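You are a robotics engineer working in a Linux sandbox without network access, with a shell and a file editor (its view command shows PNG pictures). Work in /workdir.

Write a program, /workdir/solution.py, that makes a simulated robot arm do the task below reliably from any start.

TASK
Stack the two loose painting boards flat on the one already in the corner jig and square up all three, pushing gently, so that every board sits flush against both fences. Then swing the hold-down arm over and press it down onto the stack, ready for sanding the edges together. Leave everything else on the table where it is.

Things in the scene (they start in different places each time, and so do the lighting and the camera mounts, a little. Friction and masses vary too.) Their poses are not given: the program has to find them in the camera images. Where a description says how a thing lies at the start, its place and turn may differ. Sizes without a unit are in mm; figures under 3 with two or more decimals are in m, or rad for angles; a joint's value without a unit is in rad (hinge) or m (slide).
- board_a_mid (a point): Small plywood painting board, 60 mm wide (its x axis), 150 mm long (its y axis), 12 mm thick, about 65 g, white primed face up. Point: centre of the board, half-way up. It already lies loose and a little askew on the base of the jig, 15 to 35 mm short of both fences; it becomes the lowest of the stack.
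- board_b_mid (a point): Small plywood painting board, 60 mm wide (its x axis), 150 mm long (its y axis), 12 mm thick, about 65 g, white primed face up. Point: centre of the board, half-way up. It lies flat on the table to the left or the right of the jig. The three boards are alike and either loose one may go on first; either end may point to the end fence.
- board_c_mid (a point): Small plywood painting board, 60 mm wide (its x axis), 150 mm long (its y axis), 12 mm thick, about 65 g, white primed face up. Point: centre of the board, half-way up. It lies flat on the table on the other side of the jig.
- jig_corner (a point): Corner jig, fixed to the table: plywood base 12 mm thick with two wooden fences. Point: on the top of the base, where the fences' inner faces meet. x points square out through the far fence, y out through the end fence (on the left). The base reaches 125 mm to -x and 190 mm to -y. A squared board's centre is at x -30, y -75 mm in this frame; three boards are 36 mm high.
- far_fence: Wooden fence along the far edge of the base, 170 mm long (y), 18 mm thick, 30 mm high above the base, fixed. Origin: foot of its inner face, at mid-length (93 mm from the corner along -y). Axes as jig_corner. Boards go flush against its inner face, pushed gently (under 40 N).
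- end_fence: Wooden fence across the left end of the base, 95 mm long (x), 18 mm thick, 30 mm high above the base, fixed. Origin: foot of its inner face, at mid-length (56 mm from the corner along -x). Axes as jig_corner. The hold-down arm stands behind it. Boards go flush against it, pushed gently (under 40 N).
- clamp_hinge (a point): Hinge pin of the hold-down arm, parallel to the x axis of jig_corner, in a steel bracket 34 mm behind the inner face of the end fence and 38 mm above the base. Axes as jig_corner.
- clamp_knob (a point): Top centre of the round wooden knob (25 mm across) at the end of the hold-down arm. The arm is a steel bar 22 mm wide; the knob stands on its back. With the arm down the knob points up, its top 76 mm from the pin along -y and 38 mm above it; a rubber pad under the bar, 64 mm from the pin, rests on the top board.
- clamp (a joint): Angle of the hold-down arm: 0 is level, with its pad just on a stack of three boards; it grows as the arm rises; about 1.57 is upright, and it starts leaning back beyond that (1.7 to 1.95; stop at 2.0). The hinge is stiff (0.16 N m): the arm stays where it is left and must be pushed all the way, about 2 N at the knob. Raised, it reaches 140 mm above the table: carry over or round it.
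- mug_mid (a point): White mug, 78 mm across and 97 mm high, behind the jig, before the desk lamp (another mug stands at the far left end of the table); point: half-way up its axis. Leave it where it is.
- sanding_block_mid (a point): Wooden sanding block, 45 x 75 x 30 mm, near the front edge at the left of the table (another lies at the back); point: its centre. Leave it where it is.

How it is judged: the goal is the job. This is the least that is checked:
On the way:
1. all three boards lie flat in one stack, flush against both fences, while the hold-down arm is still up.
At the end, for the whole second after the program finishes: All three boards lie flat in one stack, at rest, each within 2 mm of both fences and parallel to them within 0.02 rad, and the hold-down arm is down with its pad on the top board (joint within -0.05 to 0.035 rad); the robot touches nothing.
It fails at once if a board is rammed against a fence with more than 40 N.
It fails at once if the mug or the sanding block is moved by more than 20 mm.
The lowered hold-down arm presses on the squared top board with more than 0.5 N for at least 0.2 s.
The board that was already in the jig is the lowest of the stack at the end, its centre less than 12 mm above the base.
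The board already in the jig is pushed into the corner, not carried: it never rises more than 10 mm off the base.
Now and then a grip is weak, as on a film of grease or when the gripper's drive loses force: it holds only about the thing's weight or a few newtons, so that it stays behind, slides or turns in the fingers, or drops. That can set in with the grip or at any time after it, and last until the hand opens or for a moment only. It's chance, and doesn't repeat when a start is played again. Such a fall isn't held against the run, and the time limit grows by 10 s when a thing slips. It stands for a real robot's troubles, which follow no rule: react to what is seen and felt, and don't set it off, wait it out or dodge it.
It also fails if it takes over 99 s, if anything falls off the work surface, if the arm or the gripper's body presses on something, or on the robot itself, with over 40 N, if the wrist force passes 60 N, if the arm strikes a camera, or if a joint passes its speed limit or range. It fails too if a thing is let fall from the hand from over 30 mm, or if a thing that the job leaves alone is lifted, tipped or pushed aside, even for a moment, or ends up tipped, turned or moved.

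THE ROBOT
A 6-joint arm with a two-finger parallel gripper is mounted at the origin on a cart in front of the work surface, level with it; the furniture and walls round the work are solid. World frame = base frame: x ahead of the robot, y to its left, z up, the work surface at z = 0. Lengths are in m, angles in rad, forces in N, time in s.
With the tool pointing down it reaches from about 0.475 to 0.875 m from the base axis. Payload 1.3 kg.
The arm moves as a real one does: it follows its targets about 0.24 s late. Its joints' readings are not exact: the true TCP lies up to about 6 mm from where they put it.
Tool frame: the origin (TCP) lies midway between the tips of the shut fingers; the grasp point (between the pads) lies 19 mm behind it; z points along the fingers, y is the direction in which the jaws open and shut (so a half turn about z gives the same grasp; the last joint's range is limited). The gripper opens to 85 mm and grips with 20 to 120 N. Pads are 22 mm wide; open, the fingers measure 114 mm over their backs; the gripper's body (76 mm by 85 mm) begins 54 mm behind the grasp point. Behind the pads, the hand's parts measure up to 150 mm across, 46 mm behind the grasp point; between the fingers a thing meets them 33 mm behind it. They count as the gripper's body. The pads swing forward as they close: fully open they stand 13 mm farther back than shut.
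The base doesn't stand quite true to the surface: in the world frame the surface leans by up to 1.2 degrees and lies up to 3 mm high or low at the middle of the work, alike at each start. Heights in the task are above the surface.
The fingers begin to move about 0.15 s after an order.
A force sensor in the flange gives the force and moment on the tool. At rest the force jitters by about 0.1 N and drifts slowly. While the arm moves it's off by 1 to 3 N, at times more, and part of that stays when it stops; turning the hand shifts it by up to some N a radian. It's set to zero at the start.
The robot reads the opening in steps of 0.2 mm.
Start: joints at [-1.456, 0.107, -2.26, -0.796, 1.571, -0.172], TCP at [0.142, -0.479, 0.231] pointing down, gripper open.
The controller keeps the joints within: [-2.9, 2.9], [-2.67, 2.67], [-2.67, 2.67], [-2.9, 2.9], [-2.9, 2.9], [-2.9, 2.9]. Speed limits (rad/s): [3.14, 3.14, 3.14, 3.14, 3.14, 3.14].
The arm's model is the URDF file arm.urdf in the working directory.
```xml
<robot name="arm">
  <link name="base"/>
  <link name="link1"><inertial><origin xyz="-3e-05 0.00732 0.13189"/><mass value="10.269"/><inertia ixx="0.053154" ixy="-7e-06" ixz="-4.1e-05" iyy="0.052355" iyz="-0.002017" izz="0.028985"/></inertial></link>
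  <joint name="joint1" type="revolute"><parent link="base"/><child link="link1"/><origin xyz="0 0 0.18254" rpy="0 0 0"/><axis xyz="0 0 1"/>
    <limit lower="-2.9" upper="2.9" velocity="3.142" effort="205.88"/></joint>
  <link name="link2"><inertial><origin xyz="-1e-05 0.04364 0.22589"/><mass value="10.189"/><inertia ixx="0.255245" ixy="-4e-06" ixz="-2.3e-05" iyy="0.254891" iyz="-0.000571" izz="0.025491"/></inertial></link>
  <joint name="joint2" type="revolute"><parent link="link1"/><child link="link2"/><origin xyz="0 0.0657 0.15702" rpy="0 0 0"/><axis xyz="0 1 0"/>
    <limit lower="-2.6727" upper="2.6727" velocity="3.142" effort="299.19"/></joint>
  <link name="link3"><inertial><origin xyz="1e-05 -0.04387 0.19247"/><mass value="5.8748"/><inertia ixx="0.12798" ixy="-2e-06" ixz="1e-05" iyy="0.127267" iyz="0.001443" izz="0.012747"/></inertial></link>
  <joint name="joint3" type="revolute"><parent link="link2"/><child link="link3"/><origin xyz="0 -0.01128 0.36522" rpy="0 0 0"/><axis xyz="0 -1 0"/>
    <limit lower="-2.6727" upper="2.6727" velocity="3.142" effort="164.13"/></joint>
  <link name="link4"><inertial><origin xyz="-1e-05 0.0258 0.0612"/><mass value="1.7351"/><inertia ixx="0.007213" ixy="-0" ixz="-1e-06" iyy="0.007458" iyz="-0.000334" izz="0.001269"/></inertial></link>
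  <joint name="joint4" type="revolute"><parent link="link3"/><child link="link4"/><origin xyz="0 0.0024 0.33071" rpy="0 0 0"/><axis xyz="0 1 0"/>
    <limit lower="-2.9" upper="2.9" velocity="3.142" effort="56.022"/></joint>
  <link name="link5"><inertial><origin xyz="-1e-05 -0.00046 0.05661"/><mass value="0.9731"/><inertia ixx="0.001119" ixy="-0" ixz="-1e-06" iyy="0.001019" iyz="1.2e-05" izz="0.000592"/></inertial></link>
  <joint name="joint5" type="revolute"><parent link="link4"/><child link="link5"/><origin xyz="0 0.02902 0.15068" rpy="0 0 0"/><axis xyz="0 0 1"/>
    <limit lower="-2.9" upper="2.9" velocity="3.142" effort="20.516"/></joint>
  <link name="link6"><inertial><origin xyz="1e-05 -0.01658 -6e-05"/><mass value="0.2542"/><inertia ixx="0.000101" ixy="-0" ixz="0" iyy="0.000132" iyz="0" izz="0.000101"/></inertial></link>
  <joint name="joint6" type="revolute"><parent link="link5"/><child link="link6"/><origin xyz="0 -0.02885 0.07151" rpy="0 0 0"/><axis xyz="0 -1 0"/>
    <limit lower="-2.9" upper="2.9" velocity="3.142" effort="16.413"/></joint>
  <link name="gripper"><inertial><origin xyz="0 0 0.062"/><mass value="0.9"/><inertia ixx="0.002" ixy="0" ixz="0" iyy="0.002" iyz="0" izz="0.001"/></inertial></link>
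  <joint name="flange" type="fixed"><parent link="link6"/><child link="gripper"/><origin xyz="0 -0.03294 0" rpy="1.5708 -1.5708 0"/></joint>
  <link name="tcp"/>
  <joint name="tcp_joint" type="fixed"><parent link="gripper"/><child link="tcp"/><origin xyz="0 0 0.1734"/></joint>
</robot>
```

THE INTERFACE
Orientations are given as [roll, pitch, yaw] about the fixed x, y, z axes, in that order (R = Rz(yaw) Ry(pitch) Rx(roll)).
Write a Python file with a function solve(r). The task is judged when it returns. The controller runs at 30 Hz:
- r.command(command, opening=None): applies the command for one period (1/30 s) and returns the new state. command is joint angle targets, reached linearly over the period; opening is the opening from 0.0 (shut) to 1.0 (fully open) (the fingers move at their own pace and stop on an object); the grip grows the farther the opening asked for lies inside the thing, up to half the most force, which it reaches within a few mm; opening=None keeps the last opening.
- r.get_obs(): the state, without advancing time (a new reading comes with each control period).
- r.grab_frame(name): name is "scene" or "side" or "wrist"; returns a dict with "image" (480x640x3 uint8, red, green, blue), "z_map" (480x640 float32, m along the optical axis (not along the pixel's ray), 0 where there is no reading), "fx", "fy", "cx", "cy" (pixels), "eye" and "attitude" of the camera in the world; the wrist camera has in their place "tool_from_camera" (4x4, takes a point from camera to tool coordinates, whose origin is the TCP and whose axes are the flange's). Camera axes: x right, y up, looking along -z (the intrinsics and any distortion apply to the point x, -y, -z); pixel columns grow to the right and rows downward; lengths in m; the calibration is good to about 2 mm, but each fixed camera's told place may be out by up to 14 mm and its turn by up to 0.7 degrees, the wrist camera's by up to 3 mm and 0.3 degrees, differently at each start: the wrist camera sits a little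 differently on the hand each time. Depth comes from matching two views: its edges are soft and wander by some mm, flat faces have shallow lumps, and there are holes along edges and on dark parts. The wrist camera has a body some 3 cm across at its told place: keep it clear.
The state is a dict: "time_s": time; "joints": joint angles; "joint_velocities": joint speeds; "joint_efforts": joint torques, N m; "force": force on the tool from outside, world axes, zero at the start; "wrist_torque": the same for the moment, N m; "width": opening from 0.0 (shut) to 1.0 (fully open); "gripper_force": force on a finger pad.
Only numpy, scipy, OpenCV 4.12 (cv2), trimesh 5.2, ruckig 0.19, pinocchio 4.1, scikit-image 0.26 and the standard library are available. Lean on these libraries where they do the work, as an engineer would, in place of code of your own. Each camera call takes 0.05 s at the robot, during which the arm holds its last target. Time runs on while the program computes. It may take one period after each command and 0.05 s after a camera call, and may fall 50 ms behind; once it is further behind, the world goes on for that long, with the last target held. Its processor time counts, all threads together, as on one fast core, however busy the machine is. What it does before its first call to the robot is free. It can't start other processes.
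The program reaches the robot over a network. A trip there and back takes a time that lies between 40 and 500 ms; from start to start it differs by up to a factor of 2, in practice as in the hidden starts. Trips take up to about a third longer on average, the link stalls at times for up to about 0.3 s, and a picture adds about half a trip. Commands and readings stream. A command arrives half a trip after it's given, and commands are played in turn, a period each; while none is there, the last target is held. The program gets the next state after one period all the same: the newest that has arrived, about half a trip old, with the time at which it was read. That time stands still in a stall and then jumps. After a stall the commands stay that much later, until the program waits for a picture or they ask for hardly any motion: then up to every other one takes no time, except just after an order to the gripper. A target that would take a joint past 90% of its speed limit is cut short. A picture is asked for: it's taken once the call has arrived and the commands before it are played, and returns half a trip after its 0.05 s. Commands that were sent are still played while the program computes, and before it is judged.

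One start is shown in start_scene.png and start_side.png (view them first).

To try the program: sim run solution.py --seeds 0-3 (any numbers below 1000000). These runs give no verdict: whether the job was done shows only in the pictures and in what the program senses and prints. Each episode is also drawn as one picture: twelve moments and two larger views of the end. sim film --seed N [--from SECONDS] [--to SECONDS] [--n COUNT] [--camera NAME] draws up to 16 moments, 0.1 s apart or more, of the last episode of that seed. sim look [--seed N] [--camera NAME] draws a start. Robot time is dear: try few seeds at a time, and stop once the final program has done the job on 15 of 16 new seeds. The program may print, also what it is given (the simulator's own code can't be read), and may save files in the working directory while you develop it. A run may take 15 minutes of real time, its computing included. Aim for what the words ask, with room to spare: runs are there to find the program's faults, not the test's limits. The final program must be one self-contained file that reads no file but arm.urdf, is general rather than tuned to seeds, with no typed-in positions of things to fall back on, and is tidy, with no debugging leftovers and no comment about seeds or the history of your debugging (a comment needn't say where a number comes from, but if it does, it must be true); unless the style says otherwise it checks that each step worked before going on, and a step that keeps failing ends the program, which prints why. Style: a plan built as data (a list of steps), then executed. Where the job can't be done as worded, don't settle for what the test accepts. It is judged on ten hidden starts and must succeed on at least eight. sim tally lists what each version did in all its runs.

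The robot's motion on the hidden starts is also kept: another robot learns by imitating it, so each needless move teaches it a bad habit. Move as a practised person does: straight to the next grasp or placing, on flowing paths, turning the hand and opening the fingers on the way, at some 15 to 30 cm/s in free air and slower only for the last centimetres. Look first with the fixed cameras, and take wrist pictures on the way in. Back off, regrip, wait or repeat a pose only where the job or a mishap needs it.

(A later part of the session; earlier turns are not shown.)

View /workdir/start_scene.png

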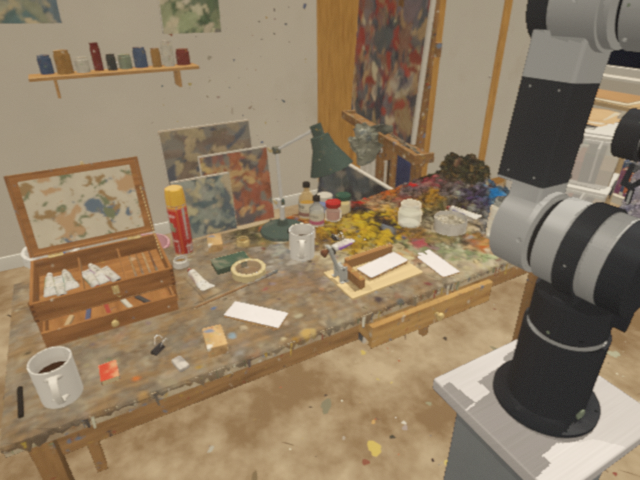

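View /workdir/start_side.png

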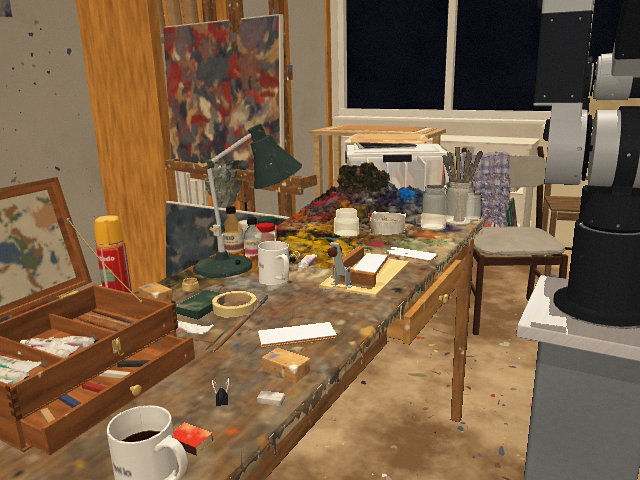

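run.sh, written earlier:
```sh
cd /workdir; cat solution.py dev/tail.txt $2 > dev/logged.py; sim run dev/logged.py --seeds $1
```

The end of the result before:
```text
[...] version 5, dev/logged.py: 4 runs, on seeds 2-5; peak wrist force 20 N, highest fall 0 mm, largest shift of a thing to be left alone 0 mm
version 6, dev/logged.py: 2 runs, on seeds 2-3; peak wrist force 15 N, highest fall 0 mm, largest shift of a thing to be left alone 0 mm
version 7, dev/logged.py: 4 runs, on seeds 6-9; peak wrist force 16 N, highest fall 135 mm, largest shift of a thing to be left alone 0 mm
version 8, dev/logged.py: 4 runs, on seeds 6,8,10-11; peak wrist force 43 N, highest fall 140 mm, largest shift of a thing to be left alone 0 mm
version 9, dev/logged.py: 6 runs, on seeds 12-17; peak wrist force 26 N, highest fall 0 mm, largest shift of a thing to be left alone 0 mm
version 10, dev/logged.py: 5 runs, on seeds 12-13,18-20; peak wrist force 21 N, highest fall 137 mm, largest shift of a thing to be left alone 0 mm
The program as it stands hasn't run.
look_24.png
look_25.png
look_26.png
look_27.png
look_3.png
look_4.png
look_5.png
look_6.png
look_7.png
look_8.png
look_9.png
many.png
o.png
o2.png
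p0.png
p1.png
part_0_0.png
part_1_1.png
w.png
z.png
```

```bash
cd /workdir && sed -n 355,706p solution.py
```

View /workdir/pics/film_33_12.png

```bash
cd /workdir && cat dev/ana.py; cat dev/run.sh; ls -t data | head; ls -t pics | head
```

```text
        self.points, self.along, self.outward = np.array(points), np.array(along), np.array(outward)

    def pixels(self, view, T):
        """Where the edge points fall in the picture, and their outward normals there."""
        at = view.project(apply(T, self.points))
        normal = (view.project(apply(T, self.points + 1e-4 * self.along)) - at)[:, ::-1] * [1, -1]
        out = view.project(apply(T, self.points + 1e-4 * self.outward)) - at
        normal *= np.sign(np.sum(normal * out, axis=1, keepdims=True))
        return at, normal / np.linalg.norm(normal, axis=1, keepdims=True)

    def measure(self, view, T, reach):
        """The strongest fall within `reach` pixels of each edge point."""
        at, normal = self.pixels(view, T)
        offsets = np.arange(-reach - 1, reach + 1.1, 0.5)
        profile = self.feature(view.colours(at[:, None] + offsets[:, None] * normal[:, None]))
        fall, offsets = profile[:, :-4] - profile[:, 4:], offsets[2:-2]
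        peak, peak_at = fall.max(axis=1), offsets[fall.argmax(axis=1)]
        weight = np.maximum(fall - peak[:, None] / 2, 0) * (np.abs(offsets - peak_at[:, None]) <= 2)
        offset = weight @ offsets / (weight.sum(axis=1) + 1e-9)
        found = (peak > 0.12) & (np.abs(peak_at) < reach)
        return self.points[found], (at + offset[:, None] * normal)[found], normal[found]


def fit_outlines(view, T, outlines, free=("x", "y", "yaw"), reaches=(6, 3)):
    """Shift T until the outlines lie on edges. Also returns the share of points that do."""
    for reach in reaches:
        points, pixels, normals = (np.vstack(part) for part in zip(*(o.measure(view, T, reach) for o in outlines)))
        if len(points) < 20:
            return T, 0.0

        def misses(shift):
            moved = T @ pose(**dict(zip(free, shift)))
            return np.sum((view.project(apply(moved, points)) - pixels) * normals, axis=1)

        fit = least_squares(misses, np.zeros(len(free)), loss="cauchy", f_scale=reach / 6, x_scale=1e-3, ftol=1e-4)
        T = T @ pose(**dict(zip(free, fit.x)))
    return T, np.sum(np.abs(fit.fun) < 1) / sum(len(o.points) for o in outlines)


FACE_X, FACE_Y = LENGTH / 2 - 0.0006, WIDTH / 2 - 0.0006      # the primer stops short of the edge
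BOARD_EDGES = Outline(whiteness, [edge for s in (1, -1) for edge in (
    ((-0.072, s * FACE_Y, 0), (0.072, s * FACE_Y, 0), (0, s, 0)),
    ((s * FACE_X, -0.027, 0), (s * FACE_X, 0.027, 0), (s, 0, 0)))])
FENCE_FEET = Outline(dimness, [((0, -0.172, 0), (0, -0.014, 0), (-1, 0, 0)),
                               ((-0.098, 0, 0), (-0.014, 0, 0), (0, -1, 0))])
FENCE_BACKS = Outline(redness, [((FENCE_THICK, -0.172, 0.0285), (FENCE_THICK, -0.014, 0.0285), (1, 0, 0)),
                                ((-0.098, FENCE_THICK, 0.0285), (-0.014, FENCE_THICK, 0.0285), (0, 1, 0))])
RIM_X, RIM_Y = BASE_X + 0.0003, BASE_Y + 0.0005               # the base's edges are eased
BASE_RIM = Outline(brightness, [((RIM_X, -0.185, 0), (RIM_X, 0.03, 0), (-1, 0, 0)),
                                ((-0.12, RIM_Y, 0), (0, RIM_Y, 0), (0, -1, 0))], 0.004)
OPEN_TIPS = Outline(darkness, [edge for s in (1, -1) for edge in (
    ((0.0103, s * 0.0445, 0.0143), (0.0103, s * 0.0485, 0.0143), (0, 0, -1)),
    ((-0.007, s * 0.04265, 0.0143), (0.007, s * 0.04265, 0.0143), (0, -s, 0)))])


def box(X, Y, xs, ys):
    return (X > xs[0]) & (X < xs[1]) & (Y > ys[0]) & (Y < ys[1])


def board_template(X, Y):
    face = box(X, Y, (-0.075, 0.075), (-0.03, 0.03))
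    border = box(X, Y, (-0.087, 0.087), (-0.042, 0.042)) & ~face
    return face / face.sum() - border / border.sum()


def fence_template(X, Y):
    tops = box(X, Y, (0, FENCE_THICK), FAR_FENCE_Y) | box(X, Y, END_FENCE_X, (0, FENCE_THICK))
    return tops / tops.sum()


def match_template(points, values, template, size, yaws, half, count=1, cell=0.003):
    """Lay the values out as a top view and find the best places for a template in it.

    Returns (score, pose) pairs, best first, with the template's origin within `half` of (0, 0).
    """
    margin = int(size / cell)
    inner = (np.asarray(half) / cell).astype(int)
    shape = 2 * (inner + margin) + 1
    index = np.rint(points[:, :2] / cell).astype(int) + inner + margin
    within = ((index >= 0) & (index < shape)).all(axis=1)
    flat = np.ravel_multi_index(index[within].T, shape)
    total, seen = (cv2.GaussianBlur(np.bincount(flat, w, shape.prod()).reshape(shape).astype(np.float32), (5, 5), 0.9)
                   for w in (values[within], None))
    field = total / np.maximum(seen, 0.03)
    X, Y = np.mgrid[-margin:margin + 1, -margin:margin + 1] * cell
    scores = np.array([cv2.matchTemplate(field, template(X * c + Y * s, Y * c - X * s).astype(np.float32), cv2.TM_CCORR)
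                       for c, s in zip(np.cos(yaws), np.sin(yaws))])
    X, Y = np.mgrid[-inner[0]:inner[0] + 1, -inner[1]:inner[1] + 1] * cell
    matches = []
    for _ in range(count):
        k, i, j = np.unravel_index(scores.argmax(), scores.shape)
        matches.append((scores[k, i, j], pose(X[i, j], Y[i, j], 0, yaws[k])))
        scores[:, np.hypot(X - X[i, j], Y - Y[i, j]) < 0.1] = -1
    return matches


def paleness(colours, among, channel=BLUE):
    """0 to 1: how close each colour is, in one channel, to the palest of those picked by `among`."""
    if among.sum() < 100:
        raise StepFailed("the table is not in view")
    level = colours[:, channel]
    return np.clip((level / np.percentile(level[among], 98.5) - 0.5) / 0.4, 0, 1) * among


def boards_from_afar(frame):
    """Rough poses of the three boards from a fixed camera, right to left, or None."""
    view = View(frame, pose(*frame["eye"], *frame["attitude"][::-1]))
    points, colours = view.cloud(stride=1)
    ahead = box(points[:, 0], points[:, 1], (0.35, 0.85), (-0.6, 0.6)) & (np.abs(points[:, 2]) < 0.07)
    points, colours = points[ahead], colours[ahead]
    plane = fit_plane(points[::8], (0.02, 0.01, 0.006, 0.005))
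    low = points[:, 2] - points[:, :2] @ plane[:2] - plane[2] < 0.04
    area = pose(0.6)
    matches = match_template(apply(inv(area), points), paleness(colours, low), board_template, 0.1,
                             np.arange(0, np.pi, np.pi / 24), (0.2, 0.55), count=3, cell=0.005)
    if matches[-1][0] < 0.2:
        return None
    return sorted((area @ T @ pose(z=THICK) for _, T in matches), key=lambda T: T[1, 3])


def best_outline(view, guess):
    """The pose near `guess`, in its plane, with a fall in whiteness all round and no hollow inside."""
    X, Y = np.mgrid[-120:121, -55:56].astype(np.float32)          # a 1 mm grid
    plane = apply(guess, np.stack(np.mgrid[-135:136, -95:96, :1], axis=-1)[:, :, 0] / 1000)
    pixels = view.project(plane).astype(np.float32)
    depth = cv2.remap(view.depth, pixels, None, cv2.INTER_NEAREST)
    layers = np.dstack([whiteness(view.colours(pixels)), depth > 0.007 - apply(view.from_world, plane)[..., 2]])
    best = (-np.inf, guess)
    for yaw in np.arange(-0.26, 0.27, 0.02):
        c, s = float(np.cos(yaw)), float(np.sin(yaw))
        white, hollow = cv2.split(cv2.remap(layers.astype(np.float32), X * s + Y * c + 95, X * c - Y * s + 135,
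                                            cv2.INTER_LINEAR, borderMode=cv2.BORDER_REPLICATE))
        score = -3 * cv2.blur(hollow, (51, 141))
        for axis, half, window in ((0, 74, (57, 1)), (1, 29, (1, 145))):
            for sign in (1, -1):
                fall = np.roll(white, sign, axis) - np.roll(white, -2 * sign, axis)
                score += np.roll(cv2.blur(np.clip(fall, 0, 0.3), window), -sign * half, axis)
        score[(np.abs(X) > 42) | (np.abs(Y) > 22)] = -np.inf
        at = np.unravel_index(score.argmax(), score.shape)
        if score[at] > best[0]:
            best = (score[at], guess @ pose(yaw=yaw) @ pose(X[at] / 1000, Y[at] / 1000))
    return best[1]


def fit_board(view, guess, points, colours, flat):
    """The exact pose of a board near `guess`; if `flat`, it keeps the guess's tilt."""
    T = guess
    for window in (0.012, 0.004) if flat else (0.04, 0.006):
        local = apply(inv(T), points)
        face = box(local[:, 0], local[:, 1], (-0.06, 0.06), (-0.021, 0.021)) & (np.abs(local[:, 2]) < window)
        if face.sum() < 100:
            raise StepFailed("no board where one was expected")
        face &= colours[:, BLUE] >= np.median(colours[face, BLUE]) * 0.9
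        if flat:
            T = T @ pose(z=np.median(local[face, 2]))
        else:
            T = onto_plane(T, fit_plane(local[face], (0.008, 0.004, 0.002, 0.001)))
    T, share = fit_outlines(view, best_outline(view, T), [BOARD_EDGES], reaches=(4, 2))
    if share < 0.35:
        raise StepFailed("the board's outline is not clear")
    return T


def find_board(view, guess, points, colours):
    """The pose of a board that lies flat within a few cm of `guess`."""
    local = apply(inv(guess), points)
    near = box(local[:, 0], local[:, 1], (-0.14, 0.14), (-0.1, 0.1)) & (np.abs(local[:, 2]) < 0.02)
    (_, shift), = match_template(local, paleness(colours, near), board_template, 0.1,
                                 np.arange(-0.3, 0.31, 0.05), (0.05, 0.045))
    return fit_board(view, guess @ shift, points[near], colours[near], flat=True)


def find_fallen(view, area, points, colours, free, channel):
    """The pose of a board that lies anyhow round the level pose `area`, among the `free` points."""
    local = apply(inv(area), points)
    pale = paleness(colours, free, channel)
    (score, shift), = match_template(local, pale, board_template, 0.1, np.arange(0, np.pi, np.pi / 36),
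                                     (0.15, 0.18), cell=0.004)
    if score < 0.25:
        raise StepFailed("the fallen board is not in view")
    local = apply(inv(shift), local)
    face = box(local[:, 0], local[:, 1], (-0.07, 0.07), (-0.025, 0.025)) & (pale > 0.5)
    guess = onto_plane(area @ shift, fit_plane(local[face], (0.01, 0.005, 0.002)))
    return fit_board(view, guess, points[free], colours[free], flat=False)


def find_jig(view, board, points, colours):
    """The pose of the jig, given the board that lies in it (its x towards the end fence)."""
    T = board @ pose(z=-THICK, yaw=-np.pi / 2) @ pose(0.055, 0.1)
    local = apply(inv(T), points)
    base = box(local[:, 0], local[:, 1], (-0.11, -0.015), (-0.17, -0.02)) & (np.abs(local[:, 2]) < 0.003)
    plane = fit_plane(local[base], (0.002, 0.001))
    T = onto_plane(T, plane)
    local = apply(inv(T), points)
    fence = (np.abs(local[:, 2] - FENCE_HIGH) < 0.006) & (redness(colours) > 0.45)
    (score, shift), = match_template(local, fence.astype(float), fence_template, 0.185,
                                     np.arange(-0.25, 0.26, 0.02), (0.04, 0.04))
    T, _ = fit_outlines(view, T @ shift, [FENCE_BACKS, BASE_RIM], reaches=(8, 4))
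    T, share = fit_outlines(view, T, [FENCE_BACKS, BASE_RIM, FENCE_FEET], reaches=(2, 2))
    if score < 0.4 or share < 0.5:
        raise StepFailed("the jig's fences are not clear")
    local = apply(inv(T), points)
    base = box(local[:, 0], local[:, 1], (-0.118, -0.006), (-0.18, -0.008)) & (np.abs(local[:, 2]) < 0.002)
    on_board = apply(inv(board), points)
    top = box(on_board[:, 0], on_board[:, 1], (-0.068, 0.068), (-0.023, 0.023))
    base &= ~box(on_board[:, 0], on_board[:, 1], (-0.085, 0.085), (-0.04, 0.04))
    return onto_plane(T, fit_plane(np.vstack([local[base], local[top] - (0, 0, THICK)]), (0.002, 0.001)))


def knob_top(angle):
    """(y, z) of the knob's top in the jig frame with the hold-down arm at `angle`."""
    c, s = np.cos(angle), np.sin(angle)
    return HINGE_Y - KNOB_ALONG * c + KNOB_ABOVE * s, HINGE_Z + KNOB_ALONG * s + KNOB_ABOVE * c


def find_clamp(local):
    """The x of the raised hold-down arm, from points in the jig frame."""
    arm = local[box(local[:, 0], local[:, 1], (-0.09, 0.02), (0.0, CLAMP_BACK)) & (np.abs(local[:, 2] - 0.1) < 0.035)]
    if len(arm) < 40:
        raise StepFailed("the raised hold-down arm is not in view")
    return np.percentile(arm[:, 0], (5, 95)).mean()


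def sticks_out(view, top):
    """Whether white shows beyond the open sides of the top board (x towards the end fence), below it."""
    long_side = (np.linspace((-0.07, WIDTH / 2, 0), (0.0, WIDTH / 2, 0), 30), np.array([0, 1, 0]))
    end = (np.linspace((-LENGTH / 2, -0.026, 0), (-LENGTH / 2, 0.026, 0), 30), np.array([-1, 0, 0]))
    for edge, out in (long_side, end):
        face, *below = view.colours(view.project(apply(top, [edge - 0.003 * out] + [
            edge + 0.0015 * out - (0, 0, k * THICK) for k in (1, 2)])))
        for colours in below:
            if np.mean(np.abs(np.log(colours / face)).max(axis=1) < 0.12) > 0.3:
                return True
    return False


# ------------------------------------------------------------------ the job

# What the hand sweeps on its way down, jaws at OPEN: x range, y range, height above the tips.
HAND_PARTS = (((-0.011, 0.011), (0.033, 0.044), 0.0), ((-0.011, 0.011), (-0.044, -0.033), 0.0),
              ((-0.011, 0.011), (-0.051, 0.051), 0.016), ((-0.020, 0.020), (-0.072, 0.072), 0.036),
              ((-0.040, 0.040), (-0.043, 0.043), 0.066), ((0.050, 0.086), (-0.001, 0.035), 0.118))


def clearance(tips, obstacles):
    """The room round the hand when it comes straight down to the fingertip pose `tips`."""
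    local, room = apply(inv(tips), obstacles), np.inf
    for xs, ys, height in HAND_PARTS:
        p = local[local[:, 2] > height, :2]
        if len(p):
            room = min(room, np.maximum(np.array([xs[0], ys[0]]) - p, p - (xs[1], ys[1])).max(axis=1).min())
    return room


@dataclass
class Board:
    """What is known of a loose board."""
    pose: np.ndarray
    seek_at: np.ndarray = None      # where to search for it once the first rough pose no longer holds
    in_hand: np.ndarray = None      # its pose in the hand frame, x towards the camera
    stacked: bool = False


class Job:
    """The steps of the job and what they have found out."""

    def __init__(self, robot, model):
        self.robot, self.arm = robot, Arm(robot, model)
        self.mount = None           # the wrist camera in the hand frame
        self.depth_scale = 1.0      # true depth over the wrist camera's
        self.boards = {}            # the loose boards
        self.first = None           # rough pose of the board in the jig
        self.jig = None
        self.stack = []             # poses of the stacked boards in the jig frame, lowest first
        self.doubt = 0.0            # how far a fall may have shifted them
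        self.clamp_x = None
        self.attempt = 0            # how often the current step has failed

    # Helpers.

    def look(self):
        """A wrist view, with the points and colours of all that lies beyond the fingers."""
        frame, hand = self.arm.picture()
        view = View(frame, hand @ self.mount, self.depth_scale)
        return (view, *view.cloud(nearest=0.16))

    def in_jig(self, T):
        return inv(self.jig) @ T

    def at_height(self, T, z):
        """The level pose `z` above the jig's base that lies over T and has its yaw."""
        local = self.in_jig(T)
        return self.jig @ pose(local[0, 3], local[1, 3], z, yaw_of(local))

    def safe_height(self, start, goal, height):
        """`height`, or one that clears the clamp if the straight way leads near it."""
        way = np.linspace(*(self.in_jig(T)[:2, 3] for T in (start, goal)), 30)
        return max(height, OVER_CLAMP) if np.linalg.norm(way - (self.clamp_x, 0.06), axis=1).min() < 0.14 else height

    def way_over(self, start, goal, gap=None):
        """The vias that lead from `start` to `goal` over what stands between them."""
        height = self.safe_height(start, goal, 0.06)
        rise, fall = (height - self.in_jig(T)[2, 3] for T in (start, goal))
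        vias = [Via(self.at_height(start, height), FAST, min(0.035, 0.5 * rise))] if rise > 0.01 else []
        if fall > 0.01:
            vias.append(Via(self.at_height(goal, height), FAST, 0.6 * fall, gap))
        return vias + [Via(goal, gap=gap)]

    def look_down_at(self, place, height):
        """Go to where the wrist camera has `place` in the middle of its view, and look."""
        above = place @ pose(-0.025)
        above = self.at_height(above, self.safe_height(above, above, height))
        self.arm.move(*self.way_over(self.arm.target, above, OPEN))
        return self.look()

    def lift(self, board):
        """Vias that take a gripped board up, and out from under the knob if it lies there."""
        vias = [Via(self.arm.target @ pose(z=0.015), NEAR, 0.005)]
        face = apply(self.in_jig(board.pose), grid((-0.075, 0.075), (-0.03, 0.03), 0))
        behind = face[(np.abs(face[:, 0] - self.clamp_x) < 0.03) & (face[:, 1] > HINGE_Y), 1]
        shift = CLAMP_BACK + 0.018 - behind.min(initial=np.inf)
        if shift > 0:
            vias.append(Via(self.at_height(self.arm.target, 0.03), FAST, 0.015))
            vias.append(Via(pose(*(shift * self.jig[:3, 1])) @ self.at_height(self.arm.target, 0.06), FAST, 0.02))
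        return vias

    def fixtures(self):
        """Points on the jig, the clamp and the stack."""
        points = [grid((BASE_X, 0.02), (BASE_Y, 0.06), 0),
                  grid((0, FENCE_THICK), FAR_FENCE_Y, FENCE_HIGH),
                  grid(END_FENCE_X, (0, FENCE_THICK), FENCE_HIGH),
                  grid((self.clamp_x - 0.02, self.clamp_x + 0.02), (0.02, 0.05), 0.05),
                  grid((self.clamp_x - KNOB_RADIUS, self.clamp_x + KNOB_RADIUS), (0.03, CLAMP_BACK), CLAMP_TOP)]
        points += [apply(T, grid((-0.075, 0.075), (-0.03, 0.03), 0)) for T in self.stack]
        return apply(self.jig, np.vstack(points))

    def choose_grasp(self, board, obstacles):
        """The fingertip pose on a board that has room and needs the least turning, and that room."""
        table = apply(self.at_height(board, -THICK - 0.002), grid((-0.06, 0.06), (-0.06, 0.06), 0, 0.006))
        obstacles = np.vstack([table, obstacles[np.linalg.norm(obstacles[:, :2] - board[:2, 3], axis=1) < 0.15]])
        options = []
        lean = pin.rpy.matrixToRpy(self.in_jig(board)[:3, :3])[0]
        upright = board @ pose(roll=-np.clip(lean, -0.14, 0.14)) if abs(lean) > 0.25 else board
        for end, offset, shallow in product((0, np.pi), np.linspace(-0.04, 0.04, 9), (0, 0.0015, 0.0035)):
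            tips = upright @ pose(offset, 0, TIP_GAP + shallow - THICK, end)
            if abs(wrist_turn(tips)) < WRIST_RANGE:
                yaw = coordinates(tips)[3]
                turning = abs(yaw - coordinates(self.arm.target)[3]) + abs(abs(yaw - yaw_of(self.jig)) - np.pi / 2)
                options.append((0.04 * abs(offset) + shallow + 0.0005 * turning, tips))
        best = (-np.inf, None, None)
        for cost, tips in sorted(options, key=lambda option: option[0]):
            if AMPLE_ROOM - cost > best[0]:
```

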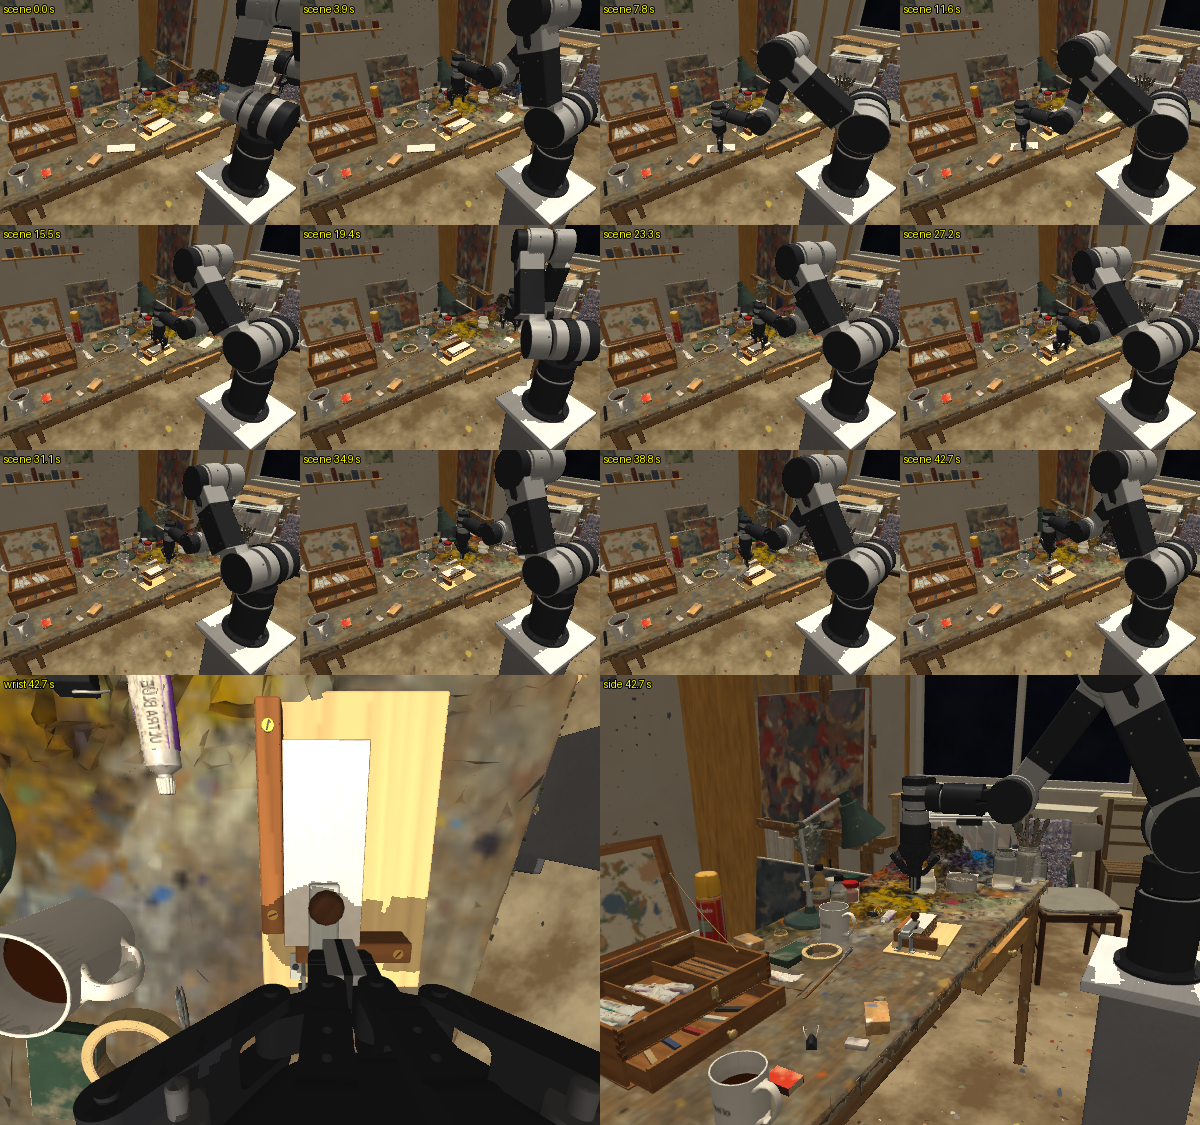

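```text
import sys,pickle; sys.path.insert(0,'.')
from solution import *
np.set_printoptions(precision=1,suppress=True,linewidth=170)
m=pin.buildModelFromUrdf('arm.urdf')
class R:
    def get_obs(s): return dict(joints=np.zeros(6),force=np.zeros(3))
arm=Arm(R(),m)
log,fr,J=pickle.load(open(f'data/r_{sys.argv[1]}.pkl','rb')); Ji=inv(J['jig'])
def show(t0,t1,k=2):
  for st,q,op,o in [l for l in log if t0<l[3]['time_s']<t1][::k]:
    print(f"{o['time_s']:.2f}",st[:12],(Ji@arm.hand_at(q))[:3,3]*1000,(Ji@arm.hand_at(o['joints']))[:3,3]*1000,Ji[:3,:3]@o['force'],op and round(op*85,1),round(o['width']*85,1),round(o['gripper_force'],1))
if __name__=='__main__':
  for a in sys.argv[2:]: show(*eval(a))
  ims=[f['image'][...,::-1] for s,n,f,o in fr[2:11]]; ims+=[ims[0]*0]*(-len(ims)%3)
  cv2.imwrite('pics/fr.png',np.vstack([np.hstack(ims[i:i+3]) for i in range(0,len(ims),3)]))
cd /workdir; cat solution.py dev/tail.txt $2 > dev/logged.py; sim run dev/logged.py --seeds $1
r_625_041.pkl
r_671_921.pkl
r_825_981.pkl
r_551_101.pkl
r_692_126.pkl
r_709_899.pkl
r_578_041.pkl
r_911_030.pkl
r_666_105.pkl
r_841_142.pkl
film_36_20.png
film_36_19.png
film_36_18.png
film_33_13.png
film_33_12.png
fr.png
film_31_17.png
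film_31_16.png
film_31_15.png
film_31_14.png
```

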